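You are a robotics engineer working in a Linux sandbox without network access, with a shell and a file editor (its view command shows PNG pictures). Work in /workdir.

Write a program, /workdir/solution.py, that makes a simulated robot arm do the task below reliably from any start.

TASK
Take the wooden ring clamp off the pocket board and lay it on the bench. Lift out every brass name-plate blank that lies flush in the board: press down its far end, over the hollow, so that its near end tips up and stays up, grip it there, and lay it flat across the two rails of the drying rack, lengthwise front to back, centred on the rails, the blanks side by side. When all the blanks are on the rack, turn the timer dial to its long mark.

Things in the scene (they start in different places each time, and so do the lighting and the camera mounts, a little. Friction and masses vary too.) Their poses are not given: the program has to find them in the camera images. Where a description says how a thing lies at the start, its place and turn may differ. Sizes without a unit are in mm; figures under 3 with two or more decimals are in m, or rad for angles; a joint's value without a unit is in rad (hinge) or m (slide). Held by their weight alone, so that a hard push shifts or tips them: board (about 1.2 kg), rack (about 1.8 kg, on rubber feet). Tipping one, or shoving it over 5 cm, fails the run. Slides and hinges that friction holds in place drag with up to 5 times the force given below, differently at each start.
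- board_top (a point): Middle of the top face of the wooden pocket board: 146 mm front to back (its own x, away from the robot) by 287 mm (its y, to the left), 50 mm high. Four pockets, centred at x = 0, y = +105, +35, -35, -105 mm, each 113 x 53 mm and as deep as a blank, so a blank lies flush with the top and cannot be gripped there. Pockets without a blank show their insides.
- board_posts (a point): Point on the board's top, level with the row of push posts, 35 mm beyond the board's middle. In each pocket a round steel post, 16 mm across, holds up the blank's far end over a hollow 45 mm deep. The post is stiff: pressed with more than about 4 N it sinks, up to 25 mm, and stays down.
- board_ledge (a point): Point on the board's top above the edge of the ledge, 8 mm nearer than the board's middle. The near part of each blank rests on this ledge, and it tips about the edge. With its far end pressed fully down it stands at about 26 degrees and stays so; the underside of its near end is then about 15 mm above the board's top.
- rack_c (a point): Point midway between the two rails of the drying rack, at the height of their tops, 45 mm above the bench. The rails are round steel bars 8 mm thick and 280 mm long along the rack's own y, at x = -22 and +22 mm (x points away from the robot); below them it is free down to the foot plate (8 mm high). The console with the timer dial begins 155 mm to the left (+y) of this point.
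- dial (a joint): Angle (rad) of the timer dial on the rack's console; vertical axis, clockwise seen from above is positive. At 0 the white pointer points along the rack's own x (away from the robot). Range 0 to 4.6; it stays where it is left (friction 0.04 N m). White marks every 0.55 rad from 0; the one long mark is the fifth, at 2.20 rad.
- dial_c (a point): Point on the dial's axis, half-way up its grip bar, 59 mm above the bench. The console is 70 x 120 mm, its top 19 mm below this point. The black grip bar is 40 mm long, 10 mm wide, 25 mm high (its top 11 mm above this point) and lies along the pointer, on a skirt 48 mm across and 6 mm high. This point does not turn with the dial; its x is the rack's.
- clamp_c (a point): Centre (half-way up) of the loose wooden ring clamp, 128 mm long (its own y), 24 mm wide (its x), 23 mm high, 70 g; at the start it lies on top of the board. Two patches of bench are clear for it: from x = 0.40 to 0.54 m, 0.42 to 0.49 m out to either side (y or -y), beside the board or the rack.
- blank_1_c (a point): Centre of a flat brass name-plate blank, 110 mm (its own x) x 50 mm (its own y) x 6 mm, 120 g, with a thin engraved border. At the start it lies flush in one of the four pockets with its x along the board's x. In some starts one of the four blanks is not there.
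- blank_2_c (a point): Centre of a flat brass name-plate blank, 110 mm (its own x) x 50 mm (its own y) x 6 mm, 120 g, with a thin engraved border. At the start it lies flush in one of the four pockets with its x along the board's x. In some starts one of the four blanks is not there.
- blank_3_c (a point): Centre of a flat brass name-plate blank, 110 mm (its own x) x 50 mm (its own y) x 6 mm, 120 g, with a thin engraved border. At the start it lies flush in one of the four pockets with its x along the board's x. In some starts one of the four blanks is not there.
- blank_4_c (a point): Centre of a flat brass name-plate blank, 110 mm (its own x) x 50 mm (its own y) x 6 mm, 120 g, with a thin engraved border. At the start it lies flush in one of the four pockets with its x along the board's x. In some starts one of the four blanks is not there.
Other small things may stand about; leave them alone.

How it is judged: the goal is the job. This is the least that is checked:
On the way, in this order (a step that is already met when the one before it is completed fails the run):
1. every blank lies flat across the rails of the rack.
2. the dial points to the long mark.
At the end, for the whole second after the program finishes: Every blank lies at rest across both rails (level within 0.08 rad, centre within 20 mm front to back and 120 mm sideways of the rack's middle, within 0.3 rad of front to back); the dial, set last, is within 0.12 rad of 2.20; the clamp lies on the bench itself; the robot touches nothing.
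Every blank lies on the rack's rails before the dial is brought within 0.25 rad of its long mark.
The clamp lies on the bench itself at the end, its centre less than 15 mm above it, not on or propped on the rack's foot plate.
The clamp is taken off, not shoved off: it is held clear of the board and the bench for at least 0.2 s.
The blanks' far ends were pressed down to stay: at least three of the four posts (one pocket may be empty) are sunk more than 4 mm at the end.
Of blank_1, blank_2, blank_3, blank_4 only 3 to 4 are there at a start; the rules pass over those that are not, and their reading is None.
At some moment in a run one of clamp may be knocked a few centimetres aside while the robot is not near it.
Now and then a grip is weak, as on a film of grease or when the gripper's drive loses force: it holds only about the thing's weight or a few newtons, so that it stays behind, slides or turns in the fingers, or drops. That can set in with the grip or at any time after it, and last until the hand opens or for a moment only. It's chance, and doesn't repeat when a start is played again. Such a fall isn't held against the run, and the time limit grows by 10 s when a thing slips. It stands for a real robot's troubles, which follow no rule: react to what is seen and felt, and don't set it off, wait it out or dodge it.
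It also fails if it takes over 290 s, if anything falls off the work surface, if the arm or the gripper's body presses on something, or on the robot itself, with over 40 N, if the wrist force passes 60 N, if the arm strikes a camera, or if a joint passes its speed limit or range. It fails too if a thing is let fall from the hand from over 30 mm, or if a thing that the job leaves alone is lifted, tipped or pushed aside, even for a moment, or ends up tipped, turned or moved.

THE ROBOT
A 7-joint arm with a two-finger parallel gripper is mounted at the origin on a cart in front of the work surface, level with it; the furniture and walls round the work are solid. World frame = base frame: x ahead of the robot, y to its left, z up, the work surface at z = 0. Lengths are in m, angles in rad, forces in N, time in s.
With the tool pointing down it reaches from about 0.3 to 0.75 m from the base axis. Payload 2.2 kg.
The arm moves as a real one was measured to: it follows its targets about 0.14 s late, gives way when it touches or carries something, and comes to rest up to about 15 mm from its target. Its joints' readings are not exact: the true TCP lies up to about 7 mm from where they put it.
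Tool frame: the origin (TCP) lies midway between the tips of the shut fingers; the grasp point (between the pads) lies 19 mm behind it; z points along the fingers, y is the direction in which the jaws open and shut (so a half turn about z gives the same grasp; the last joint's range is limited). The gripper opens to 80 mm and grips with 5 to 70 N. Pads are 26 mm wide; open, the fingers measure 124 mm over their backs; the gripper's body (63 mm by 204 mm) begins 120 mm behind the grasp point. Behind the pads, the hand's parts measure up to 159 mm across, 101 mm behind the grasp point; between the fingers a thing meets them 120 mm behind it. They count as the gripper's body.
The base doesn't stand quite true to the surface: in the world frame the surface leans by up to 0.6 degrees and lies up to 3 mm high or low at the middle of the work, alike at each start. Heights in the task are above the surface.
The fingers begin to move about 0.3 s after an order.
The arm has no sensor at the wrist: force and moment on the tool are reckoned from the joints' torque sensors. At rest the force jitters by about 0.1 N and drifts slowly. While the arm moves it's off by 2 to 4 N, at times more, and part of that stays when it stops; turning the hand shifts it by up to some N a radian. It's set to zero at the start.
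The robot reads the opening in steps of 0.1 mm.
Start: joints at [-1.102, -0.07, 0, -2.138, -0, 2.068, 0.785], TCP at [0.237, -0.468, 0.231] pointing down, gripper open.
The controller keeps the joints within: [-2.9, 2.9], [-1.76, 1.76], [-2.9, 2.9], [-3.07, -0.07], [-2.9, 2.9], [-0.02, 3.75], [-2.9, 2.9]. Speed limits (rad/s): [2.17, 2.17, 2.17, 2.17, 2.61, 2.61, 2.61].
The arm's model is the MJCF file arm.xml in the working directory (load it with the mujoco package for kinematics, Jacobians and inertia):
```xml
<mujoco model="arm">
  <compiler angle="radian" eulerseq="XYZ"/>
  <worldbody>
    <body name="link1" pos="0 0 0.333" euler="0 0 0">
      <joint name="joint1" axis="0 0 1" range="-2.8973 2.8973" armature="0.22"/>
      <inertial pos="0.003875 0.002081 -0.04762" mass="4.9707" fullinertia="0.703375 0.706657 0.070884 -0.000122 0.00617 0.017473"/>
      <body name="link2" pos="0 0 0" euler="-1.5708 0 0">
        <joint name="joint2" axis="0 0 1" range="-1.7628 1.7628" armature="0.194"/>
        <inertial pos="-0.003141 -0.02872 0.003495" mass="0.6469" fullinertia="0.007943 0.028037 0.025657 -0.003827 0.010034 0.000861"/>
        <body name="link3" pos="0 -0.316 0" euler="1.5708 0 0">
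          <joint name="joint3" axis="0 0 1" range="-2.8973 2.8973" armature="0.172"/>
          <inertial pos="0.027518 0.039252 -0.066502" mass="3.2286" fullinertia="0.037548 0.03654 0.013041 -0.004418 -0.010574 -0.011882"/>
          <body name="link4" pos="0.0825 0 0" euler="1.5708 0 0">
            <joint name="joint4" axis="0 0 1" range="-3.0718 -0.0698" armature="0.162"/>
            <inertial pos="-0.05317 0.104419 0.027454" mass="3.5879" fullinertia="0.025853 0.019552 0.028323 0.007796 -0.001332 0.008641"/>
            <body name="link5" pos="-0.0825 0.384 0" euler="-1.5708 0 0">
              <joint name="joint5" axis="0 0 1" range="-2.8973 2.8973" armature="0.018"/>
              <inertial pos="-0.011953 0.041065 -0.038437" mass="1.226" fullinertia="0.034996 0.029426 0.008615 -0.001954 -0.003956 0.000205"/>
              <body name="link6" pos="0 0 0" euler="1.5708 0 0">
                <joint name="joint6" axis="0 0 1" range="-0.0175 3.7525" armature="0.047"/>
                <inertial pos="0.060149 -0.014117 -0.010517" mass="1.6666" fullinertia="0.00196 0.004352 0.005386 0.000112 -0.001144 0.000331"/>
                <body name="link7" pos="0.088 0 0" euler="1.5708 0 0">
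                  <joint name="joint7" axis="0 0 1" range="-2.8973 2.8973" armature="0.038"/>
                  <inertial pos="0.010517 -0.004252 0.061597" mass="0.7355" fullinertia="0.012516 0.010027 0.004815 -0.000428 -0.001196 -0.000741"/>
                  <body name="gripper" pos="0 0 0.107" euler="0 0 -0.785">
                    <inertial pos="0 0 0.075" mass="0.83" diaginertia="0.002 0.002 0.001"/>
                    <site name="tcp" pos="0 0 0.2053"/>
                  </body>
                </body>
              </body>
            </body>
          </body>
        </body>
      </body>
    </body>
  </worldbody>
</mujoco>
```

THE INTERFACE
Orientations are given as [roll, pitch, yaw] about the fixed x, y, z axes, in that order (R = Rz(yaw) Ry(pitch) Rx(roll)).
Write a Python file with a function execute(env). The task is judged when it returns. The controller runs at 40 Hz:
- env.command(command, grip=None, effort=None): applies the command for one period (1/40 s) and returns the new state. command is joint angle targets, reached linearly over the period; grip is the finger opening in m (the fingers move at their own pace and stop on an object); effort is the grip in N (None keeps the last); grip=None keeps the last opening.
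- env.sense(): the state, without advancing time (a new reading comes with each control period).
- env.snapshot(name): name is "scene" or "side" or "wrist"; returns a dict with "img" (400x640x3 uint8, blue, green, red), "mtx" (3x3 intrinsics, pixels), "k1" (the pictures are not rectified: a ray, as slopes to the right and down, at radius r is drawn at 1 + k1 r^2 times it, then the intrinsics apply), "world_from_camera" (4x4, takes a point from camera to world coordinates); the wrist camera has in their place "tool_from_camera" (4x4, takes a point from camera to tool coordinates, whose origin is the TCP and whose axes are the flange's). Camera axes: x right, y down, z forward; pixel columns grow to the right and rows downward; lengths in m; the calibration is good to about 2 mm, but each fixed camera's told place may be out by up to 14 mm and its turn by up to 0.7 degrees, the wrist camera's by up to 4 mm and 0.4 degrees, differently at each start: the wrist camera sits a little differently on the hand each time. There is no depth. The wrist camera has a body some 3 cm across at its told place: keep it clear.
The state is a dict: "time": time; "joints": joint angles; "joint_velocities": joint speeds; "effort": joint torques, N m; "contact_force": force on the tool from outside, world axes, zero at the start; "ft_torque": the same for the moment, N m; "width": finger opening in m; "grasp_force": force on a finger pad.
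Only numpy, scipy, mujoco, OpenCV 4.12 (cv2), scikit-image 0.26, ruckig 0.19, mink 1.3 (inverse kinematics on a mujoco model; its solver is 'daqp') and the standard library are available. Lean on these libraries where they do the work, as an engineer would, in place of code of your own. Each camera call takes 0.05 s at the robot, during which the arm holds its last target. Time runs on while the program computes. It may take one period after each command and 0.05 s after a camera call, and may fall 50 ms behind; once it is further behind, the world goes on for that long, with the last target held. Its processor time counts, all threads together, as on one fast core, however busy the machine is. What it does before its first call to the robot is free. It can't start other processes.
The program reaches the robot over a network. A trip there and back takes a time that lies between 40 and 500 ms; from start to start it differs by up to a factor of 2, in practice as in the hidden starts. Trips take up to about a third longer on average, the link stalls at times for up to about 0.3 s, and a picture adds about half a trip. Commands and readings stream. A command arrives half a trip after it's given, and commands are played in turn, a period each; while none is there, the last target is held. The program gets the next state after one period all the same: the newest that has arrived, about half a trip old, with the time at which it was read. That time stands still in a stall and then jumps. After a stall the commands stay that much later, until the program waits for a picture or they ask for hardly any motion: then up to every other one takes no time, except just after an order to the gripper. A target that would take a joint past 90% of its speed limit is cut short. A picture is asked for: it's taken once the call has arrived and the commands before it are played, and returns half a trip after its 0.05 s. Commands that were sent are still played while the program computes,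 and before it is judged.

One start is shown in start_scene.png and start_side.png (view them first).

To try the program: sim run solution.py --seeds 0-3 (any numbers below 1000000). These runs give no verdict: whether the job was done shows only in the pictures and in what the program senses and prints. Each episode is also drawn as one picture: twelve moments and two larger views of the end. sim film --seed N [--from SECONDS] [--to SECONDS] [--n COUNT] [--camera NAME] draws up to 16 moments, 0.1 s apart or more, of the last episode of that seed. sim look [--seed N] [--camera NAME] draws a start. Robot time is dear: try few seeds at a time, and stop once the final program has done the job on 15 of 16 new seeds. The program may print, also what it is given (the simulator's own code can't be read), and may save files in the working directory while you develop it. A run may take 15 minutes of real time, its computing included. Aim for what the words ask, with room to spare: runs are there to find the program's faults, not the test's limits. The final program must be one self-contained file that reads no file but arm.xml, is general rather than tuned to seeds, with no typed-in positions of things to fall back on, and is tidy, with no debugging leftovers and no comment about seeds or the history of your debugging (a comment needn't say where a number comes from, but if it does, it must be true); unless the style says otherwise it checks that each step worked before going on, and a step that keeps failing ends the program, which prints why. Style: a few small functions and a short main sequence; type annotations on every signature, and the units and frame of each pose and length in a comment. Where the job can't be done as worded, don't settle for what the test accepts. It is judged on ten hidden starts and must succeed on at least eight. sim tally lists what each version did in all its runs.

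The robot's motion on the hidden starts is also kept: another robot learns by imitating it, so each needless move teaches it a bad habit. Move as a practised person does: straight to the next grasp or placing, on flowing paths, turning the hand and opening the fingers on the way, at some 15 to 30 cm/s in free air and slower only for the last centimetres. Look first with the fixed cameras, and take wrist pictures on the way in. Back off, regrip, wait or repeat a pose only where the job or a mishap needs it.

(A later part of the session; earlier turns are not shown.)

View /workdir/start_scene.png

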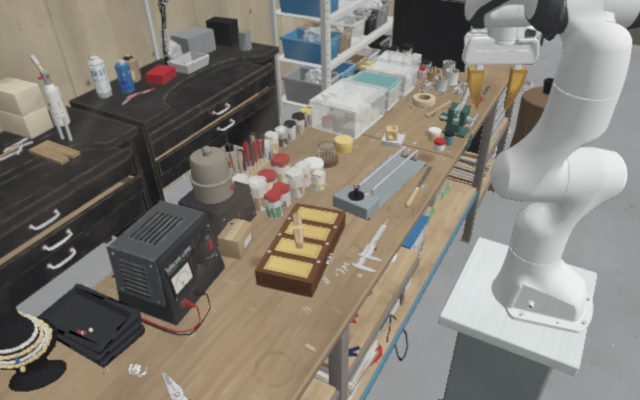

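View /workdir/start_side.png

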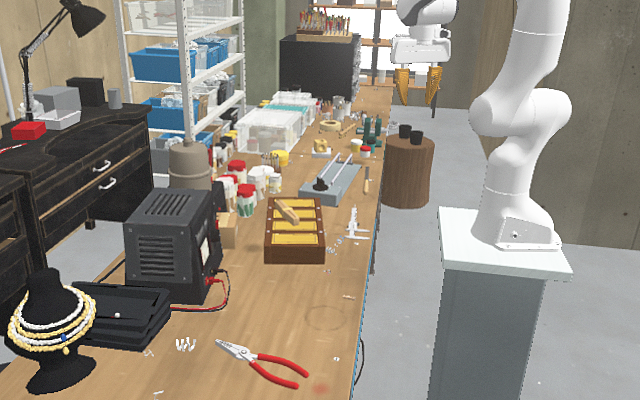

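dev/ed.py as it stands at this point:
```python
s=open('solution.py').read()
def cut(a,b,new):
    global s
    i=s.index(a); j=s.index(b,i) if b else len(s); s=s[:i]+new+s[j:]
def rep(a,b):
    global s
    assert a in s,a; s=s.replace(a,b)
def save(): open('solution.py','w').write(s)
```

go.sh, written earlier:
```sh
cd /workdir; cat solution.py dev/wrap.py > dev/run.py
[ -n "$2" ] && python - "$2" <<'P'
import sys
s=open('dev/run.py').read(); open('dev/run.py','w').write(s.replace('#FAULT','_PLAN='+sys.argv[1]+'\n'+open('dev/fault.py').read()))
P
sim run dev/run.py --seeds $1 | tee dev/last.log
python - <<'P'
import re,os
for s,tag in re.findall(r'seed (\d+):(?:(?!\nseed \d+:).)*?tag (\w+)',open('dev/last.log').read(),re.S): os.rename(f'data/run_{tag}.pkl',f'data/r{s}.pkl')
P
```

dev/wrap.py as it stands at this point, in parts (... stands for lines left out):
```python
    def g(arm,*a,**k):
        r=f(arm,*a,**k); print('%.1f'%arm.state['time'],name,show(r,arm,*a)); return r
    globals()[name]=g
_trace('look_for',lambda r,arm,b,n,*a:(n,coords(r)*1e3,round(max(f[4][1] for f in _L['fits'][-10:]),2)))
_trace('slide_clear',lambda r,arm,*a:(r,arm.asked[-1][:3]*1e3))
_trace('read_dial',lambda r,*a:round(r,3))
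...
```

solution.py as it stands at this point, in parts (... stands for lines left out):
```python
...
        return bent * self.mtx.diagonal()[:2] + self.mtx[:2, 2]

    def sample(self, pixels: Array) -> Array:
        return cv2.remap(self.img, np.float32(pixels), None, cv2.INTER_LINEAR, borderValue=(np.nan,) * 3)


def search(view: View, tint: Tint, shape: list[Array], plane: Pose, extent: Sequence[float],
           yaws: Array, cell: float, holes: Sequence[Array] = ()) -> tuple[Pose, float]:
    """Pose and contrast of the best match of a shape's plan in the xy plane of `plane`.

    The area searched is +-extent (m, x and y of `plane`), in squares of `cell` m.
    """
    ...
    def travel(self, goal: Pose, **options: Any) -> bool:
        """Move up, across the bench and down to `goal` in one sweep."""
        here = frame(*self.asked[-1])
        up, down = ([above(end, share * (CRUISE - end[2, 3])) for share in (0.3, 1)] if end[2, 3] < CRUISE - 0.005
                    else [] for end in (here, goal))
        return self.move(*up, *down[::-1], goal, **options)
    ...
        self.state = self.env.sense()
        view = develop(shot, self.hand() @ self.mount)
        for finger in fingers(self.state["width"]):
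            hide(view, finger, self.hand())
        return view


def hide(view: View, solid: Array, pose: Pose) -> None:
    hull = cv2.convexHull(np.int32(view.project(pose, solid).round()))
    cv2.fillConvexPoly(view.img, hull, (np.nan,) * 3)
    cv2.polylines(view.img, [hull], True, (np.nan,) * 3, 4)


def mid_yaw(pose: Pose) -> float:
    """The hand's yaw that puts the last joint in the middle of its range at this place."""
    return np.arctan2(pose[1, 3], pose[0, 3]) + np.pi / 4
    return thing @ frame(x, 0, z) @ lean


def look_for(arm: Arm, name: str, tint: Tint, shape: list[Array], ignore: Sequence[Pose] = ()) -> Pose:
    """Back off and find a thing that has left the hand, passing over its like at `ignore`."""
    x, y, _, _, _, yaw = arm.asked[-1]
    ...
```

```bash
cd /workdir; PYTHONPATH=dev python - <<'E'
from ed import *
cut('        up, down = (','    def grip','''        rise, fall = CRUISE - here[2, 3], CRUISE - goal[2, 3]
        up = [above(here, 0.4 * rise), above(here, rise + 0.03)] if rise > 0.005 else []
        down = [above(goal, fall), above(goal, 0.3 * fall)] if fall > 0.005 else []
        return self.move(*up, *down, goal, **options)

''')
cut('def look_for','def carry','''def rest(bench: Bench, shape: list[Array], pose: Pose, camera: Pose) -> Pose:
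    """An outline tells little of distance: shift a level thing along the line of sight onto its support."""
    if not np.allclose(pose, level(pose)) or bench.flush(pose):
        return pose
    along = [frame(*part * (camera - pose)[:3, 3]) @ pose for part in np.linspace(-0.05, 0.05, 61)]
    return min(along, key=lambda p: abs(bench.clearance(apply(p, underside(shape)))) + 0.2 * abs(p - pose)[2, 3])


def look_for(arm: Arm, bench: Bench, name: str, tint: Tint, shape: list[Array], ignore: Sequence[Pose] = ()) -> Pose:
    """Rise and find a thing that has left the hand, passing over its like at `ignore`."""
    x, y, _, _, _, yaw = arm.asked[-1]
    sightings = []
    for ahead, height in ((0, 0.15), (0.09, 0.18), (-0.09, 0.18)):  # m, along the hand's x; m, world z
        arm.travel(frame(x, y, height, yaw=yaw) @ frame(ahead), opening=0.064)
        view = arm.look()
        for see in (bench.see_board, bench.see_rack):
            with suppress(StepFailed):  # either may be out of view
                see(view)
        for other in ignore:
            view.hide(other, shape[0])
        pose, share = find_loose(view, tint, shape, frame(x, y))
        sightings.append((rest(bench, shape, pose, view.camera), share))
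        if share > 0.7:
            break
    pose, share = best(sightings)
    if share < 0.45:
        raise StepFailed(f"the {name} cannot be found")
    return pose


''')
cut('def hide(view','def mid_yaw','')
rep('''borderValue=(np.nan,) * 3)
''','''borderValue=(np.nan,) * 3)

    def hide(self, pose: Pose, solid: Array) -> None:
        hull = cv2.convexHull(np.int32(self.project(pose, solid).round()))
        cv2.fillConvexPoly(self.img, hull, (np.nan,) * 3)
        cv2.polylines(self.img, [hull], True, (np.nan,) * 3, 4)
''')
rep("hide(view, finger, self.hand())","view.hide(self.hand(), finger)");rep("rough=not self.blanks","rough=True")
save()
E
sed -i "s/_L\['fits'\]\[-10:\]/_L['fits'][-8:]/" dev/wrap.py; cat solution.py | sed -n '1,420p'
```

```bash
cd /workdir; sed -n '420,$p' solution.py; bash dev/go.sh 12 "{2:(1.35,'open',.3),4:(.45,'ease',.45),5:(.9,'ease',.4)}"; bash dev/go.sh 15; bash dev/go.sh 18-19; bash dev/go.sh 2
```

```text
"""Take the clamp off the board, move the blanks to the rack, set the timer.

Units are m, rad, N and s. A Pose is a 4x4 transform, in the world (base) frame unless
its comment names another. The hand frame is the tool frame turned half a turn about x:
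origin at the TCP, z up along the fingers, y along the jaws, x towards the wrist camera.
"""
from collections import deque
from collections.abc import Callable, Iterable, Sequence
from contextlib import suppress
from dataclasses import dataclass, replace
from itertools import product
from typing import Any

import cv2
import mink
import mujoco
import numpy as np
import ruckig
from scipy.interpolate import BSpline
from scipy.ndimage import grey_closing
from scipy.optimize import least_squares
from scipy.spatial.transform import Rotation

Array = np.ndarray
Pose = np.ndarray
Tint = Callable[[Array], Array]  # BGR colours -> about 1 on a material, 0 around it
inv = np.linalg.inv


class StepFailed(Exception):
    """A step went wrong and could not be put right."""


# ---------------------------------------------------------------- geometry

def frame(x: float = 0, y: float = 0, z: float = 0,
          roll: float = 0, pitch: float = 0, yaw: float = 0) -> Pose:
    pose = np.eye(4)
    pose[:3, :3] = Rotation.from_euler("xyz", [roll, pitch, yaw]).as_matrix()
    pose[:3, 3] = x, y, z
    return pose


def coords(pose: Pose, near: float = 0) -> Array:
    """[x, y, z, roll, pitch, yaw] of a pose, its yaw within half a turn of `near`."""
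    roll, pitch, yaw = Rotation.from_matrix(pose[:3, :3]).as_euler("xyz")
    return np.array([*pose[:3, 3], roll, pitch, near + (yaw - near + np.pi) % (2 * np.pi) - np.pi])


def apply(pose: Pose, points: Array) -> Array:
    return points @ pose[:3, :3].T + pose[:3, 3]


def above(pose: Pose, height: float) -> Pose:
    return frame(z=height) @ pose


def level(pose: Pose) -> Pose:
    return frame(*pose[:3, 3], yaw=coords(pose)[5])


def box(size: Sequence[float], centre: Sequence[float] = (0, 0, 0)) -> Array:
    return (np.array(list(np.ndindex(2, 2, 2))) - 0.5) * size + centre


def lattice(extent: Sequence[float], cell: float) -> Array:
    """Rows and columns of points, `cell` m apart, out to +-extent (m) in x and y."""
    rows, cols = (int(length / cell) for length in extent)
    return np.moveaxis(np.mgrid[-rows:rows + 1, -cols:cols + 1, 0:1][..., 0], 0, -1) * cell


# Shapes are lists of convex solids, given by their corners (m) in the thing's own frame.
POCKETS = np.array([-0.105, -0.035, 0.035, 0.105])  # m, board y
BOARD = [box((0.146, 0.287, 0.05), (0, 0, -0.025))]  # about board_top
HOLES = [box((0.11, 0.05, 0), (0, y, 0)) for y in POCKETS]
RACK = [box((0.12, 0.368, 0.005), (0, 0.041, -0.0395)),  # about rack_c: foot plate, console
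        box((0.12, 0.07, 0.037), (0, 0.19, -0.0235))]
RACK_TOP = [box((0.008, 0.28, 0.008), (x, 0, -0.004)) for x in (-0.022, 0.022)] + [  # rails, dial
    box((0.044, 0.044, 0.03), (0, 0.19, 0.01))]
BLANK = [box((0.11, 0.05, 0.006))]  # about its centre
CLAMP = [np.vstack([box((0.012, 0.023, 0.023)), box((0.122, 0.015, 0.02))])]  # about its centre, x along it
POINTER = [box((0.018, 0.003, 0), (0.01, 0, 0.011))]  # about dial_c, turning with the dial
FINGER = np.vstack([box((0.026, thick, 0), (0, thick / 2 - 0.00055, z))  # left one, shut, hand frame
                    for thick, z in ((0.0005, 0.004), (0.0196, 0.04), (0.0323, 0.075), (0.0391, 0.123))])

FLIP = frame(roll=np.pi)  # tool frame <-> hand frame
DIAL = frame(0, 0.19, 0.014)  # dial_c, rack frame
FLUSH = frame(z=-0.003)  # blank at the start, frame of its pocket's mouth
TIPPED = frame(-0.008, 0, -0.006, pitch=0.24) @ frame(0.008, 0, 0.003)  # the same with its post sunk
LONG_MARK = 2.2  # rad, clockwise from the rack's x
CRUISE = 0.11  # m, world z of the hand on its way across the bench
BLANK_GRIPS = (-0.043, 0, 0.043)  # m, blank x of the grips that keep the fingers off the rails
TRIES = 6


# ---------------------------------------------------------------- vision

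def ramp(value: Array, zero: float, one: float) -> Array:
    return np.clip((value - zero) / (one - zero), 0, 1)


def ratio(bgr: Array, channel: int) -> Array:
    return (bgr[..., channel] + 3) / (bgr[..., 1] + 3)


def brass(bgr: Array) -> Array:
    return ramp(bgr @ np.float32([-1, 2, -1]), 5, 45)


def walnut(bgr: Array) -> Array:
    return (ramp(ratio(bgr, 2), 1.25, 1.55) + ramp(bgr[..., 1], 120, 65)) / 2 * ramp(ratio(bgr, 2), 1.05, 1.15)


def grey_paint(bgr: Array) -> Array:
    return ramp(ratio(bgr, 0) - ratio(bgr, 2), -0.42, 0) * ramp(bgr[..., 1], 35, 60)


def pale_wood(bgr: Array) -> Array:
    return ramp(abs(ratio(bgr, 0) - 0.73), 0.17, 0.09) * ramp(bgr[..., 1], 105, 145)


def white(bgr: Array) -> Array:
    return ramp(bgr[..., 1], 40, 210)


def orange(bgr: Array) -> Array:
    return 2 * (bgr[..., 1] - bgr[..., 0]) / (bgr[..., 1] + 10)


@dataclass
class View:
    """A picture (float BGR, NaN where hidden), its lens and the camera's pose."""
    img: Array
    mtx: Array
    k1: float
    camera: Pose

    def project(self, pose: Pose, points: Array) -> Array:
        """Pixels of points given in the frame `pose`."""
        rays = apply(inv(self.camera) @ pose, points)
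        slopes = np.clip(rays[..., :2] / rays[..., 2:].clip(0.01), -1.8, 1.8)
        bent = slopes * (1 + self.k1 * (slopes ** 2).sum(-1, keepdims=True))
        return bent * self.mtx.diagonal()[:2] + self.mtx[:2, 2]

    def sample(self, pixels: Array) -> Array:
        return cv2.remap(self.img, np.float32(pixels), None, cv2.INTER_LINEAR, borderValue=(np.nan,) * 3)

    def hide(self, pose: Pose, solid: Array) -> None:
        hull = cv2.convexHull(np.int32(self.project(pose, solid).round()))
        cv2.fillConvexPoly(self.img, hull, (np.nan,) * 3)
        cv2.polylines(self.img, [hull], True, (np.nan,) * 3, 4)


def search(view: View, tint: Tint, shape: list[Array], plane: Pose, extent: Sequence[float],
           yaws: Array, cell: float, holes: Sequence[Array] = ()) -> tuple[Pose, float]:
    """Pose and contrast of the best match of a shape's plan in the xy plane of `plane`.

    The area searched is +-extent (m, x and y of `plane`), in squares of `cell` m.
    """
    half = np.ceil(abs(np.vstack(shape))[:, :2].max(0) / cell).astype(int) + 4
    plan = np.zeros(2 * half + 1, np.float32)
    for solids, value in ((shape, 1), (holes, 0.1)):
        for solid in solids:
            cv2.fillConvexPoly(plan, cv2.convexHull(np.int32(solid[:, 1::-1] / cell) + np.int32(half[::-1])), value)
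    grid = lattice(extent, cell)
    rows, cols = len(grid) // 2, len(grid[0]) // 2
    flat = np.nan_to_num(tint(view.sample(view.project(plane, grid))))
    matches = []
    for yaw in yaws:
        turned = cv2.warpAffine(flat, cv2.getRotationMatrix2D((cols, rows), -np.degrees(yaw), 1), flat.shape[::-1])
        _, score, _, (col, row) = cv2.minMaxLoc(cv2.matchTemplate(turned, plan, cv2.TM_CCOEFF))
        matches.append((score / (plan.var() * plan.size), yaw, row + half[0], col + half[1]))
    contrast, yaw, row, col = max(matches)
    return plane @ frame(yaw=yaw) @ frame(*grid[row, col]), contrast


def outline(view: View, shape: list[Array], pose: Pose) -> tuple[Array, Array]:
    """Points (shape's frame) along a shape's silhouette, and its outward normals in the picture."""
    points, normals = [], []
    for solid in shape:
        pixels = view.project(pose, solid)
        hull = cv2.convexHull(np.float32(pixels), returnPoints=False).ravel()
        for a, b in zip(hull, np.roll(hull, -1)):
            du, dv = pixels[b] - pixels[a]
            length = np.hypot(du, dv)
            points.append(np.linspace(solid[a], solid[b], int(length / 3) + 2)[1:-1])
            normals.append(np.tile([dv / length, -du / length], (len(points[-1]), 1)))
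    return np.vstack(points), np.vstack(normals)


def fit(view: View, tint: Tint, shape: list[Array], guess: Pose, slack: Sequence[float],
        reaches: Sequence[int] = (12, 6, 3)) -> tuple[Pose, float]:
    """Pull a shape's silhouette onto the picture's edges, sought within `reaches` pixels in turn.

    `slack` is the likely error of `guess` in its own [x, y, z, roll, pitch, yaw].
    Returns the pose and the share of the visible silhouette that lies on an edge.
    """
    shift, pose = np.zeros(6), guess
    for reach in reaches:
        points, normals = outline(view, shape, pose)
        steps = np.arange(-reach - 1, reach + 1.1, 0.5)
        probes = view.project(pose, points)[:, None] + steps[:, None] * normals[:, None]
        profiles = tint(view.sample(probes))
        profiles = np.maximum(profiles, grey_closing(np.nan_to_num(profiles), (1, 7)))  # bridge engraved lines
        drops = np.nan_to_num(profiles[:, :-4] - profiles[:, 4:]) * (1 - 0.3 * (steps[2:-2] / reach) ** 2)
        edges = probes[np.arange(len(points)), drops.argmax(1) + 2]
        found = drops.max(1) > 0.2

        def misses(trial: Array) -> Array:
            return ((view.project(guess @ frame(*trial * slack), points) - edges) * normals).sum(1)[found]

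        shift = least_squares(lambda trial: np.r_[np.arctan(misses(trial) * 3 / reach), trial],
                              shift, method="lm", ftol=1e-3).x
        pose = guess @ frame(*shift * slack)
    return pose, ramp(abs(misses(shift)), 2.5, 0).sum() / max(np.isfinite(profiles).any(1).sum(), 0.5 * len(points), 1)


def best(matches: Iterable[tuple[Pose, float]]) -> tuple[Pose, float]:
    return max(matches, key=lambda match: match[1])


def refine(name: str, view: View, tint: Tint, shape: list[Array], guess: Pose, rough: bool) -> Pose:
    """Pose of the board or the rack from a wrist picture; a `rough` guess may be centimetres out."""
    pose, share = fit(view, tint, shape, level(guess), (0.003, 0.003, 0.001, 0.003, 0.003, 0.01), (6, 3))
    if rough or share < 0.3:
        pose, share = best([(pose, share - 0.02), fit(view, tint, shape, level(guess),
                                                      (0.02, 0.02, 0.002, 0.003, 0.003, 0.08), (36, 20, 10, 5, 3))])
    if share < 0.3 and rough:
        raise StepFailed(f"the wrist camera does not find the {name}")
    return pose if share >= 0.3 else guess


def find_loose(view: View, tint: Tint, shape: list[Array], near: Pose) -> tuple[Pose, float]:
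    """Pose and share of outline seen of a thing that lies any way up, within 0.2 m of `near`."""
    yaws, reaches = np.arange(-1.57, 1.57, 0.1), (16, 10, 6, 3, 2)
    matches = [search(view, tint, shape, frame(*near[:2, 3], z), (0.26, 0.26), yaws, 0.003)[0] for z in (0.015, 0.055)]
    flat, flat_share = best(fit(view, tint, shape, match, (0.015, 0.015, 0.015, 0, 0, 0.15), reaches) for match in matches)
    pose, share = best(fit(view, tint, shape, flat @ frame(roll=roll, pitch=pitch), (0.015, 0.015, 0.015, 0.3, 0.3, 0.15), reaches)
                       for roll, pitch in ((0.7, 0), (-0.7, 0), (0, 0.25), (0, -0.25), (0, 0.7), (0, -0.7)))
    tilted = share > flat_share + 0.06 and any(abs(coords(pose)[3:5]) > (0.12, 0.07))
    return (pose, share) if tilted else (flat, flat_share)


def fingers(width: float) -> list[Array]:
    left = FINGER + (0, width / 2, 0)
    return [left, left * (1, -1, 1)]


def develop(shot: dict[str, Any], camera: Pose) -> View:
    """A snapshot as a View, its exposure evened out on the bench's wood."""
    view = View(np.float32(shot["img"]), np.array(shot["mtx"]), shot["k1"], camera)
    some = view.sample(view.project(frame(0.5), lattice((0.15, 0.55), 0.01)))
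    wood = (abs(ratio(some, 0) - 0.74) < 0.1) & (abs(ratio(some, 2) - 1.2) < 0.12)
    view.img *= 120 / np.median(some[wood][:, 1]) if wood.any() else 1
    return view


# ---------------------------------------------------------------- arm

class Arm:
    """Moves the hand along smooth paths, making up for the servo's lag, friction and sag."""
    PERIOD = 0.025  # s
    METRIC = np.array([1, 1, 1, 0.2, 0.2, 0.16])  # m of path per m or rad of each coordinate
    BLEND = np.hanning(11)[1:-1] / 5  # weights that smooth the path over time
    # The servo, as fitted to recorded motion: a spring and a damper in each joint (N m/rad,
    # N m s/rad) and at the flange (also N/m, N s/m), and each joint's friction and load (N m).
    JOINT_SPRING = np.diag([46, 29, 40, 24, 23, 27, 3.5])
    JOINT_DAMPER = np.diag([5.8, 5.9, 5.9, 5.1, 2.1, 2.5, 0.4])
    FLANGE_SPRING = np.diag([410] * 3 + [11.6] * 3)
    FLANGE_DAMPER = np.diag([38.6] * 3 + [1.46] * 3)
    FRICTION = np.array([1.1, 1.36, 0.45, 0.9, 0.58, 0.34, 0.22])
    LOAD = np.array([-0.24, -1.15, 0.13, 0.46, 0.06, 0, 0])

    def __init__(self, env: Any) -> None:
        self.model = mujoco.MjModel.from_xml_path("arm.xml")
        self.model.opt.gravity[:] = 0
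        self.wanted, self.sensed = mink.Configuration(self.model), mink.Configuration(self.model)
        self.reach = mink.FrameTask("tcp", "site", 1, 1)
        self.elbow = mink.PostureTask(self.model, [0, 0, 0.05, 0, 0, 0, 0])
        self.elbow.set_target(np.zeros(7))
        self.limits = [mink.ConfigurationLimit(self.model, min_distance_from_limits=0.06)]
        self.env, self.state = env, env.sense()
        self.wanted.update(self.state["joints"])
        self.asked = deque([coords(self.hand())] * 9, 9)  # the latest path points, as coords
        self.trail = deque([self.wanted.q] * 3, 3)  # the latest wanted joint angles
        self.opening, self.effort, self.gripped = 0.08, 40.0, 0.0  # m and N ordered; m across the thing gripped
        shot = env.snapshot("wrist")
        told = FLIP @ shot["tool_from_camera"]
        view = View(np.float32(shot["img"]), np.array(shot["mtx"]), shot["k1"], told)
        seen, share = fit(view, orange, fingers(self.state["width"]), np.eye(4), [0.002] * 6)
        self.mount = inv(seen) @ told if share > 0.6 else told  # wrist camera, hand frame

    def hand(self) -> Pose:
        self.sensed.update(self.state["joints"])
        return self.sensed.get_transform_frame_to_world("tcp", "site").as_matrix() @ FLIP

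    def turn_to(self, pose: Pose) -> float:
        """The turn (rad) of the hand from here to a pose; infinite if the last joint cannot go there."""
        yaw = coords(pose, mid_yaw(pose))[5]
        return abs(yaw - self.asked[-1][5]) if abs(yaw - mid_yaw(pose)) < 2.8 else np.inf

    def still(self) -> bool:
        return np.allclose(self.asked[2], self.asked[-1]) and abs(self.state["joint_velocities"]).max() < 0.025

    def lead(self, push: float) -> Array:
        """How far (rad) the joint targets must lie from the path for the arm to keep to it."""
        before, now, after = self.trail
        data = self.wanted.data
        data.qvel, data.qacc = (after - before) / (2 * self.PERIOD), (after - 2 * now + before) / self.PERIOD ** 2
        mujoco.mj_inverse(self.model, data)
        flange, tip = np.zeros((6, 7)), np.zeros((3, 7))
        mujoco.mj_jacBody(self.model, data, flange[:3], flange[3:], self.model.body("gripper").id)
        mujoco.mj_jacSite(self.model, data, tip, None, self.model.site("tcp").id)
        torque = (data.qfrc_inverse + (self.JOINT_DAMPER + flange.T @ self.FLANGE_DAMPER @ flange) @ data.qvel
                  + self.FRICTION * np.tanh(data.qvel / 0.006) + self.LOAD - push * tip[2])
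        return np.linalg.solve(self.JOINT_SPRING + flange.T @ self.FLANGE_SPRING @ flange, torque)

    def step(self, point: Array, push: float = 0) -> None:
        """One control period towards `point` (the hand's coords), bearing down with `push` N."""
        self.asked.append(point)
        self.reach.set_target(mink.SE3.from_matrix(frame(*self.BLEND @ self.asked) @ FLIP))
        for _ in range(2):
            change = mink.solve_ik(self.wanted, [self.reach, self.elbow], 1, "daqp", 1e-6, limits=self.limits)
            self.wanted.integrate_inplace(change, 1)
        self.trail.append(self.wanted.q)
        self.state = self.env.command(self.trail[1] + self.lead(push), self.opening, self.effort)

    def hold(self, until: Callable[[], bool], timeout: float) -> bool:
        for _ in range(round(timeout / self.PERIOD)):
            if until():
                return True
            self.step(self.asked[-1])
        return False

    def move(self, *poses: Pose, speed: float = 0.28, opening: float | None = None, push: float = 0,
             stop: Callable[[], bool] = lambda: False) -> bool:
        """Flow to the last pose at `speed` m/s, rounding the corners at the others.

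        The fingers go to `opening` (m) once the hand is under way. False if `stop` cut it short.
        """
        corners = [self.asked[-1]] + [coords(pose, mid_yaw(pose)) for pose in poses]
        degree = min(2, len(poses))
        path = BSpline(np.pad(np.linspace(0, 1, len(corners) - degree + 1), degree, "edge"), corners, degree)
        fine = np.linspace(0, 1, 1000)
        lengths = np.r_[0, np.linalg.norm(np.diff(path(fine), axis=0) * self.METRIC, axis=1).cumsum()]
        limits, timing = ruckig.InputParameter(1), ruckig.Trajectory(1)
        limits.target_position, limits.max_velocity = [lengths[-1]], [speed]
        limits.max_acceleration, limits.min_acceleration, limits.max_jerk = [0.7], [-0.45], [20]
        ruckig.Ruckig(1).calculate(limits, timing)
        for time in np.arange(0, timing.duration, self.PERIOD) + self.PERIOD:
            if stop():
                return False
            if opening is not None and time > 0.25:
                self.opening = opening
            self.step(path(np.interp(timing.at_time(time)[0][0], lengths, fine)), push)
        return True

    def travel(self, goal: Pose, **options: Any) -> bool:
        """Move up, across the bench and down to `goal` in one sweep."""
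        here = frame(*self.asked[-1])
        rise, fall = CRUISE - here[2, 3], CRUISE - goal[2, 3]
        up = [above(here, 0.4 * rise), above(here, rise + 0.03)] if rise > 0.005 else []
        down = [above(goal, fall), above(goal, 0.3 * fall)] if fall > 0.005 else []
        return self.move(*up, *down, goal, **options)

    def grip(self, width: float, effort: float) -> bool:
        """Shut the fingers with `effort` N; True if they hold something about `width` m wide."""
        self.opening, self.effort, self.gripped = max(width - 0.018, 0), effort, width
        self.hold(lambda: self.state["width"] < width + 0.003, 1.2)
        self.hold(lambda: not self.weak() or self.empty(), 0.6)
        return not self.weak()

    def weak(self) -> bool:
        return self.state["grasp_force"] < 0.7 * self.effort

    def empty(self) -> bool:
        return self.state["grasp_force"] < 1 and self.state["width"] < self.gripped - 0.007

    def open_to(self, opening: float) -> None:
        self.opening = opening
        self.hold(lambda: abs(self.state["width"] - opening) < 0.002, 1.5)

    def look(self, name: str = "wrist") -> View:
        if name != "wrist":
            shot = self.env.snapshot(name)
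            return develop(shot, np.array(shot["world_from_camera"]))
        self.hold(self.still, 0.6)
        shot = self.env.snapshot(name)
        self.state = self.env.sense()
        view = develop(shot, self.hand() @ self.mount)
        for finger in fingers(self.state["width"]):
            view.hide(self.hand(), finger)
        return view


def mid_yaw(pose: Pose) -> float:
    """The hand's yaw that puts the last joint in the middle of its range at this place."""
    return np.arctan2(pose[1, 3], pose[0, 3]) + np.pi / 4


# ---------------------------------------------------------------- the job

@dataclass
class Blank:
    pose: Pose
    slot: float  # m, rack y of its place on the rails
    tries: int = 0


@dataclass
class Bench:
    """Where things were last seen."""
    board: Pose
    rack: Pose
    blanks: list[Blank]

    def see_board(self, view: View) -> None:
        seen = refine("board", view, walnut, BOARD, self.board, rough=True)
        for blank in self.blanks:
            if self.flush(blank.pose):
```

```text
            if self.flush(blank.pose):
                blank.pose = seen @ inv(self.board) @ blank.pose
        self.board = seen

    def see_rack(self, view: View) -> None:
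        laid, bare = list(filter(self.racked, self.blanks)), replace(view, img=view.img.copy())
        bare.img[cv2.dilate(brass(view.img), np.ones((3, 3))) > 0.6] = np.nan
        seen = refine("rack", bare, grey_paint, RACK, self.rack, rough=not laid)
        for blank in laid:
            blank.pose = seen @ inv(self.rack) @ blank.pose
        self.rack = seen

    def slot(self, blank: Blank) -> Pose:
        return self.rack @ frame(0, blank.slot, 0.003)

    def racked(self, blank: Blank) -> bool:
        return all(abs(coords(inv(self.slot(blank)) @ blank.pose)) < (0.012, 0.008, 0.008, 0.15, 0.08, 0.12))

    def flush(self, pose: Pose) -> bool:
        """Whether a blank at this pose lies flush in a pocket."""
        return any(all(abs(coords(inv(self.board @ frame(y=y) @ FLUSH) @ pose)) < (0.006, 0.006, 0.005, 0.1, 0.1, 0.05))
                   for y in POCKETS)

    def clearance(self, points: Array) -> float:
        """Least gap (m) from world points to the board, the rack or the bench; negative inside."""
        gaps = [points[:, 2].min() - (self.board[2, 3] - 0.05)]
        for pose, shape in ((self.board, BOARD), (self.rack, RACK + RACK_TOP)):
            own = apply(inv(pose), points)
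            gaps += [np.maximum(solid.min(0) - own, own - solid.max(0)).max(1).min() for solid in shape]
        return min(gaps)


def survey(arm: Arm) -> Bench:
    """Find the board and the rack anywhere in the arm's reach with a fixed camera."""
    yaws, slack = np.arange(-0.6, 0.61, 0.06), (0.02, 0.02, 0.001, 0, 0, 0.1)
    for camera in ("scene", "side"):
        view = arm.look(camera)
        match, _ = search(view, walnut, BOARD, frame(0.52, 0, 0.045), (0.25, 0.62), yaws, 0.004, HOLES)
        board, board_share = best(fit(view, walnut, BOARD, match @ frame(0, slip, 0.005), slack, (8, 4, 3))
                                  for slip in (-0.07, 0, 0.07))  # the match may be a pocket out
        match, _ = search(view, grey_paint, RACK, frame(0.52, 0, 0.015), (0.25, 0.62), yaws, 0.004)
        rack, rack_share = fit(view, grey_paint, RACK, above(match, 0.03), slack, (8, 4, 3))
        if min(board_share, rack_share) > 0.35:
            return Bench(board, rack, [])
    raise StepFailed("the fixed cameras do not find the board and the rack")


def list_blanks(view: View, bench: Bench) -> list[Blank]:
    """The blanks in the pockets, in an order in which none is carried over another."""
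    pockets = [bench.board @ frame(y=y) for y in POCKETS]
    face = lattice((0.05, 0.02), 0.005)
    filled = [pocket for pocket in pockets if np.nanmean(brass(view.sample(view.project(pocket, face)))) > 0.3]
    if len(filled) < 3:
        raise StepFailed(f"only {len(filled)} blanks are seen in the board")
    blanks = [Blank(pocket @ FLUSH, 0.068 * (i - (len(filled) - 1) / 2)) for i, pocket in enumerate(filled)]
    return blanks[::-1] if bench.rack[1, 3] > bench.board[1, 3] else blanks


def finger_points(opening: float) -> Array:
    """Points over both fingers (m, hand frame), for judging the room they need."""
    left = np.vstack([box((min(0.026, 6 * z), z / 2, 0), (0, opening / 2 + z / 4, z)) for z in np.arange(0, 0.06, 0.005)])
    return np.vstack([left, left * (1, -1, 1)])


def underside(shape: list[Array]) -> Array:
    """Points (m, its own frame) over the underside of the blank or the clamp."""
    return lattice(shape[0].max(0)[:2] + 1e-6, 0.005).reshape(-1, 3) + (0, 0, shape[0][:, 2].min())


def plan_grip(bench: Bench, thing: Pose, places: Sequence[float], opening: float) -> tuple[Pose, bool]:
    """Hand pose across a thing, at whichever of `places` (m, its x) is deepest, and whether it fits."""
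    _, _, _, roll, pitch, _ = coords(thing)
    lean = frame(roll=np.clip(roll, -0.45, 0.45) - roll, pitch=np.clip(-pitch / 2, -0.35, 0.35))
    points = apply(lean, finger_points(opening + 0.004))

    def overlap(x: float, z: float) -> float:
        return max(-0.0005 - bench.clearance(apply(thing, points + (x, 0, z))), 0)

    def cost(x: float, z: float) -> float:  # deep, central, and not far out among the things at the back
        return z + 2 * overlap(x, z) + 0.03 * abs(x) + 0.15 * max(thing[0] @ (x, 0, z, 1) - 0.59, 0)

    x, z = min(product(places, np.arange(-0.008, -0.0029, 0.0005)), key=lambda option: cost(*option))
    return thing @ frame(x, 0, z) @ lean, overlap(x, z) < 0.002 and abs(roll) < 0.75


def rest(bench: Bench, shape: list[Array], pose: Pose, camera: Pose) -> Pose:
    """An outline tells little of distance: shift a level thing along the line of sight onto its support."""
    if not np.allclose(pose, level(pose)) or bench.flush(pose):
        return pose
    along = [frame(*part * (camera - pose)[:3, 3]) @ pose for part in np.linspace(-0.05, 0.05, 61)]
    return min(along, key=lambda p: abs(bench.clearance(apply(p, underside(shape)))) + 0.2 * abs(p - pose)[2, 3])


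def look_for(arm: Arm, bench: Bench, name: str, tint: Tint, shape: list[Array], ignore: Sequence[Pose] = ()) -> Pose:
    """Rise and find a thing that has left the hand, passing over its like at `ignore`."""
    x, y, _, _, _, yaw = arm.asked[-1]
    sightings = []
    for ahead, height in ((0, 0.15), (0.09, 0.18), (-0.09, 0.18)):  # m, along the hand's x; m, world z
        arm.travel(frame(x, y, height, yaw=yaw) @ frame(ahead), opening=0.064)
        view = arm.look()
        for see in (bench.see_board, bench.see_rack):
            with suppress(StepFailed):  # either may be out of view
                see(view)
        for other in ignore:
            view.hide(other, shape[0])
        pose, share = find_loose(view, tint, shape, frame(x, y))
        sightings.append((rest(bench, shape, pose, view.camera), share))
        if share > 0.7:
            break
    pose, share = best(sightings)
    if share < 0.45:
        raise StepFailed(f"the {name} cannot be found")
    return pose


def carry(arm: Arm, goal: Pose, snag: float = np.inf) -> bool:
    """Take what is gripped to `goal`, or high above it after a sideways pull of `snag` N. False if it slips."""
    start, idle = arm.hand(), arm.state["contact_force"]

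    def barely_lifted() -> bool:
        return np.linalg.norm(arm.asked[-1][:3] - start[:3, 3]) < 0.025

    if not arm.travel(goal, stop=lambda: arm.empty() or (arm.weak() and barely_lifted())
                      or np.hypot(*(arm.state["contact_force"] - idle)[:2]) > snag):
        if barely_lifted() and not arm.empty():
            arm.move(start)
            return False
        arm.move(above(arm.hand(), 0.05), above(arm.hand(), 0.1), above(goal, 0.08), stop=arm.empty)
    return not arm.empty()


def clamp_spot(bench: Bench) -> Pose:
    """Pose for the clamp in a clear patch of the bench: on the board's side if there is room."""
    side = np.sign(bench.board[1, 3] - bench.rack[1, 3])
    spots = [frame(0.47, side * y, bench.board[2, 3] - 0.0385) for y in (0.455, 0.477, -0.455, -0.477, 0.488, -0.488)]
    points = np.vstack([finger_points(0.034), underside(CLAMP) * (1.1, 1.2, 0)])
    return max(spots, key=lambda spot: min(bench.clearance(apply(spot, points)), 0.004))


def remove_clamp(arm: Arm, bench: Bench) -> None:
    """Look the board over, then lay the clamp on the bench."""
    turn = -np.pi / 2 if bench.board[1, 3] < 0 else np.pi / 2
    arm.travel(bench.board @ frame(z=0.11, yaw=turn) @ frame(-0.02), opening=0.055)
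    view = arm.look()
    bench.see_board(view)
    bench.blanks = list_blanks(view, bench)
    match, _ = search(view, pale_wood, CLAMP, bench.board @ frame(z=0.02, yaw=turn), (0.22, 0.12),
                      np.arange(-1.2, 1.21, 0.08), 0.002)
    clamp, share = fit(view, pale_wood, CLAMP, above(match, -0.0085), (0.005, 0.005, 0, 0, 0, 0.08), (6, 3))
    for _ in range(TRIES):
        if share < 0.55:
            clamp = look_for(arm, bench, "clamp", pale_wood, CLAMP)
            clamp = clamp @ frame(roll=-coords(clamp)[3])
        clamp = min(clamp, clamp @ frame(yaw=np.pi), key=arm.turn_to)
        grip, _ = plan_grip(bench, clamp, [0], 0.045)
        place = clamp_spot(bench) @ inv(clamp) @ grip
        arm.move(above(grip, 0.06), above(grip, 0.02), grip, opening=0.045)
        laid = arm.grip(0.024, 40) and carry(arm, place)
        if not arm.empty():
            arm.open_to(0.034)
            if laid and abs(arm.hand() - place)[2, 3] < 0.007:
                return
        share = 0
    raise StepFailed("the clamp keeps slipping from the fingers")


def tip_up(arm: Arm, bench: Bench, blank: Blank) -> bool:
    """Press a flush blank's far end down until its post stops; True if it went down."""
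    y = (inv(bench.board) @ blank.pose)[1, 3]
    arm.travel(bench.board @ frame(0.03, y, 0.035), opening=0)
    bench.see_board(arm.look())
    pocket = bench.board @ frame(y=y)
    spot, idle = pocket @ frame(0.036), arm.state["contact_force"][2]
    arm.move(above(spot, 0.02), spot)
    firm, drag = False, 0.0  # N that the post takes while it sinks
    for push in np.arange(0, 36, 0.5):
        arm.step(coords(above(spot, -min(push / 500, 0.011))), push)
        depth, force = spot[2, 3] - arm.hand()[2, 3], arm.state["contact_force"][2] - idle
        drag = force if depth < 0.0055 else drag
        if firm := depth > 0.007 and force > max(1.2 * drag + 4, 11):
            break
    for push in np.linspace(push, 0, 5):
        arm.step(arm.asked[-1], push)
    blank.pose = pocket @ (TIPPED if firm else FLUSH)
    return firm


def slide_clear(arm: Arm, bench: Bench, pose: Pose) -> bool:
    """Drag a fallen blank with the fingertips to the nearest place with room to grip it, if there is one."""
    flat = level(above(pose, bench.board[2, 3] - 0.047 - pose[2, 3]))
    for shift in sorted(lattice((0.121, 0.061), 0.015).reshape(-1, 3), key=np.linalg.norm)[1:]:
        goal = flat @ frame(*shift)
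        if (0.42 < goal[0, 3] < 0.58 and bench.clearance(apply(above(goal, 0.006), underside(BLANK))) > 0.002
                and plan_grip(bench, goal, BLANK_GRIPS, 0.076)[1]):
            touch = level(above(pose, 0.003))
            arm.open_to(0)
            arm.move(above(touch, 0.08), above(touch, 0.04), touch)
            arm.move(above(goal, 0.003), speed=0.06, push=6)
            return True
    return False


def lay(arm: Arm, bench: Bench, blank: Blank, held: Pose) -> bool:
    """Lay the blank in the hand on its slot; `held` is its pose in the hand frame when gripped."""
    view, hand = arm.look(), arm.hand()
    bench.see_rack(view)
    seen, share = best(fit(view, brass, BLANK, hand @ frame(pitch=droop) @ held, (0.005, 0.002, 0.005, 0.05, 0.15, 0.03))
                       for droop in (0, 0.35, 0.7, 1.05, 1.4))
    if arm.empty():
        return False
    slot, hold = bench.slot(blank), inv(seen) @ hand if share > 0.4 else inv(held)
    droop = max(-0.4 - coords(hold)[4], 0)  # rad more than the hand can lean; the far rail levers it level
    place = slot @ hold @ frame(pitch=droop)
    if droop > 0.3:
        swing = slot @ frame(0.022, pitch=droop) @ frame(-0.022) @ hold
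        arm.effort = 12
        laid = arm.move(above(hand, 0.06), above(swing, 0.06), swing, place, speed=0.12, stop=arm.empty)
    else:
        laid = arm.move(above(place, 0.025), place, stop=arm.empty)
    arm.open_to(0.06)
    if laid:
        view = arm.look()
        for other in [blank] + [b for b in bench.blanks if bench.racked(b) and abs(b.slot - blank.slot) < 0.1]:
            other.pose, share = fit(view, brass, BLANK, bench.slot(other), (0.01, 0.005, 0.002, 0.02, 0.1, 0.1))
            laid = laid and (share > 0.5 or other is not blank)
    return laid and bench.racked(blank)


def transfer(arm: Arm, bench: Bench, blank: Blank) -> None:
    """One try at getting a blank from where it lies to the rack; notes where it ends up."""
    blank.tries += 1
    if blank.tries > TRIES:
        raise StepFailed(f"a blank is not on the rack after {TRIES} tries")
    flush = bench.flush(blank.pose)
    if flush and not tip_up(arm, bench, blank):
        return
    grip, fits = plan_grip(bench, blank.pose, BLANK_GRIPS, 0.064)
    if fits or not slide_clear(arm, bench, blank.pose):
        arm.opening = 0.064
        if flush:
            arm.move(above(arm.hand(), 0.012), above(arm.hand(), 0.04), above(grip, 0.03), above(grip, 0.012), grip,
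                     speed=0.16)
        else:
            arm.move(grip @ frame(z=0.08), grip @ frame(z=0.04), above(grip, -0.001))
        held = inv(grip) @ blank.pose
        held = frame(pitch=2.4 * held[0, 3]) @ held  # held by its end, it sags about 0.1 rad
        over = above(bench.slot(blank) @ inv(held), 0.045)
        if arm.grip(0.05, 30) and carry(arm, over, snag=13) and lay(arm, bench, blank, held):
            return
        if not arm.empty():
            arm.open_to(0.06)
    others = [other.pose for other in bench.blanks if other is not blank]
    blank.pose = look_for(arm, bench, "blank", brass, BLANK, others)


def read_dial(arm: Arm, bench: Bench) -> float:
    """The dial's angle (rad, clockwise from the rack's x), from a wrist picture."""
    view = arm.look()
    bench.see_rack(view)
    strip = lattice((0.007, 0.0061), 0.0012) + (0.01, 0, 0.011)  # m, dial frame: over the pointer and beside it

    def ridge(pose: Pose) -> float:
        across = np.nan_to_num(white(view.sample(view.project(pose, strip)))).mean(0)
        return np.minimum(across[2:-2] - across[:-4], across[2:-2] - across[4:]).max()

    guess = max((bench.rack @ DIAL @ frame(yaw=-angle) for angle in np.arange(0, 4.7, 0.05)), key=ridge)
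    pointer, share = fit(view, white, POINTER, guess, (0.002, 0.002, 0, 0, 0, 0.3), (4, 3, 2, 2))
    if share < 0.5:
        raise StepFailed("the dial's pointer cannot be seen")
    return -coords(inv(bench.rack) @ pointer, -LONG_MARK)[5]


def set_dial(arm: Arm, bench: Bench) -> None:
    def hand_at(angle: float, height: float = 0) -> Pose:
        return bench.rack @ DIAL @ frame(z=height - 0.008, yaw=np.pi - angle)

    arm.travel(hand_at(LONG_MARK / 4, 0.055), opening=0.04)
    angle = read_dial(arm, bench)
    for _ in range(TRIES):
        arm.move(hand_at(angle, 0.035), hand_at(angle, 0.015), hand_at(angle), opening=0.028)
        if arm.grip(0.01, 30):
            arm.move(hand_at(LONG_MARK + 0.02), speed=0.22)  # the pads give a little
        arm.open_to(0.028)
        arm.move(above(arm.hand(), 0.055), opening=0.04)
        angle = read_dial(arm, bench)
        if abs(angle - LONG_MARK) < 0.07:
            return
    raise StepFailed(f"the dial stays at {angle:.2f} rad")


def execute(env: Any) -> None:
    cv2.setNumThreads(1)
    arm = Arm(env)
    try:
        bench = survey(arm)
        remove_clamp(arm, bench)
        while waiting := [blank for blank in bench.blanks if not bench.racked(blank)]:
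            transfer(arm, bench, waiting[0])
        set_dial(arm, bench)
    except StepFailed as why:
        print(f"Stopped: {why}")
seed 12: ran (75.54 s, 1.02 s of it while the program computed)
  peaks (forces smoothed over 0.04 s; joint_speed as a share of its limit): {'wrist_N': 14.25, 'joint_speed': 0.85}
  printed:
    6.9 remove_clamp (4, array([ 471.2, -453.3,    6.1]))
    15.0 look_for ('blank', array([ 525.3, -101.3,   44.9,   -8.2,  235.8,   60.2]), np.float64(0.98))
    20.9 lay True [ 1.5  0.1  1.9 -0.6  4.9 -0.5]
    33.0 lay False [ 0.1  3.7 -0.1 -0.   0.7  2.8]
    34.5 look_for ('blank', array([608.3, 280.9,   5.5,   0. ,   0. , -94.7]), np.float64(0.95))
    39.6 lay True [  2.7   0.9   0.    2.6 -43.7  -1.6]
    44.4 lay True [  0.6   0.    0.8   2.7 -28.6  -2.1]
    55.4 lay True [-0.1 -0.1  1.3  2.7 -5.1 -4. ]
    66.2 lay True [-0.3 -0.2  0.8 -0.3 -8.1  0.8]
    69.3 read_dial 0.66
    74.1 read_dial 2.204
    tag a0c6fea6
seed 12 drawn, picture: /workdir/pics/film_42_12.png
1 run
seed 15: ran (51.29 s, 0.4 s of it while the program computed)
  peaks (forces smoothed over 0.04 s; joint_speed as a share of its limit): {'wrist_N': 11.74, 'joint_speed': 0.73}
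  printed:
    10.8 remove_clamp (3, array([ 470.5, -454.2,    5.4]))
    21.8 lay True [-0.8  1.  -0.5 -9.9 -3.1  5.9]
    32.3 lay True [ 0.7  0.1  2.1 -5.2 -5.5  2.5]
    42.7 lay True [ 0.6 -0.7  2.2 -6.7  6.1  0.1]
    45.4 read_dial 0.674
    49.9 read_dial 2.234
    tag 79643d09
seed 15 drawn, picture: /workdir/pics/film_43_15.png
1 run
seed 18: ran (78.93 s, 0.79 s of it while the program computed)
  peaks (forces smoothed over 0.04 s; joint_speed as a share of its limit): {'wrist_N': 14.46, 'joint_speed': 0.88}
  printed:
    9.0 look_for ('clamp', array([  546.4,   347.3,    74.2,   -70.2,   206.7, -1455.7]), np.float64(0.89))
    16.8 look_for ('clamp', array([ 464.8, -457.1,    4.6, -119.7,  109.5,    2.5]), np.float64(0.9))
    23.8 remove_clamp (4, array([471.9, 488.6,  10.7]))
    34.6 lay True [ -0.3   1.4   3.2  -7.3 -17.8   4.4]
    46.4 lay True [-0.4  1.3  2.  -1.8 -7.1  4.4]
    58.4 lay True [  1.3   0.5   2.   -3.  -30.    1. ]
    70.2 lay True [  0.1   0.1   3.7 -19.2 -11.1   5.4]
    72.9 read_dial 0.876
    77.5 read_dial 2.185
    tag 747c27a7
seed 19: ran (67.52 s, 0.68 s of it while the program computed)
  peaks (forces smoothed over 0.04 s; joint_speed as a share of its limit): {'wrist_N': 13.8, 'joint_speed': 0.61}
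  printed:
    8.8 remove_clamp (4, array([470.8, 487.2,   4.4]))
    20.2 lay True [ 1.2  0.5  2.  -0.7  0.1 -0.4]
    28.9 look_for ('blank', array([ 523.9, -272.5,   45.9,  -16.1,  225.3,   83.2]), np.float64(1.0))
    35.2 lay True [ 0.4 -0.1  2.1 -7.4 -7.1  0.2]
    46.4 lay True [ -0.7   0.1   1.2  -7.3 -17.5  -1.5]
    57.6 lay True [ -0.5   0.7   0.9  -5.5 -14.6  -0.6]
    60.6 read_dial 0.12
    66.0 read_dial 2.194
    tag 55068015
seed 18 drawn, picture: /workdir/pics/film_45_18.png
seed 19 drawn, picture: /workdir/pics/film_45_19.png
2 run
seed 2: ran (64.49 s, 1.03 s of it while the program computed)
  peaks (forces smoothed over 0.04 s; joint_speed as a share of its limit): {'wrist_N': 18.31, 'joint_speed': 0.73}
  printed:
    8.8 remove_clamp (3, array([471. , 454.7,   4.2]))
    18.8 lay True [-0.3  1.4  0.6 -8.8 -5.8  3.9]
    30.5 lay True [-0.4  1.3  1.1 -3.2 -5.4  2.7]
    42.5 lay True [ 0.1  1.4  1.4 -8.8  3.7  6.7]
    46.7 look_for ('blank', array([ 472.9, -287.3,   47.7,    0. ,    0. ,  -25.5]), np.float64(0.94))
    50.8 look_for ('blank', array([ 480.2, -210.9,   51.1, -630.2,   39.8,    2.8]), np.float64(0.91))
    54.3 look_for ('blank', array([ 486.1, -216.2,   48.2,    0. ,    0. ,   34.1]), np.float64(0.99))
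    60.2 lay True [ -0.2  -3.6   6.8  -2.9 -11.8 -31.5]
    Stopped: the dial's pointer cannot be seen
    tag dcf31ef6
seed 2 drawn, picture: /workdir/pics/film_46_2.png
1 run
```

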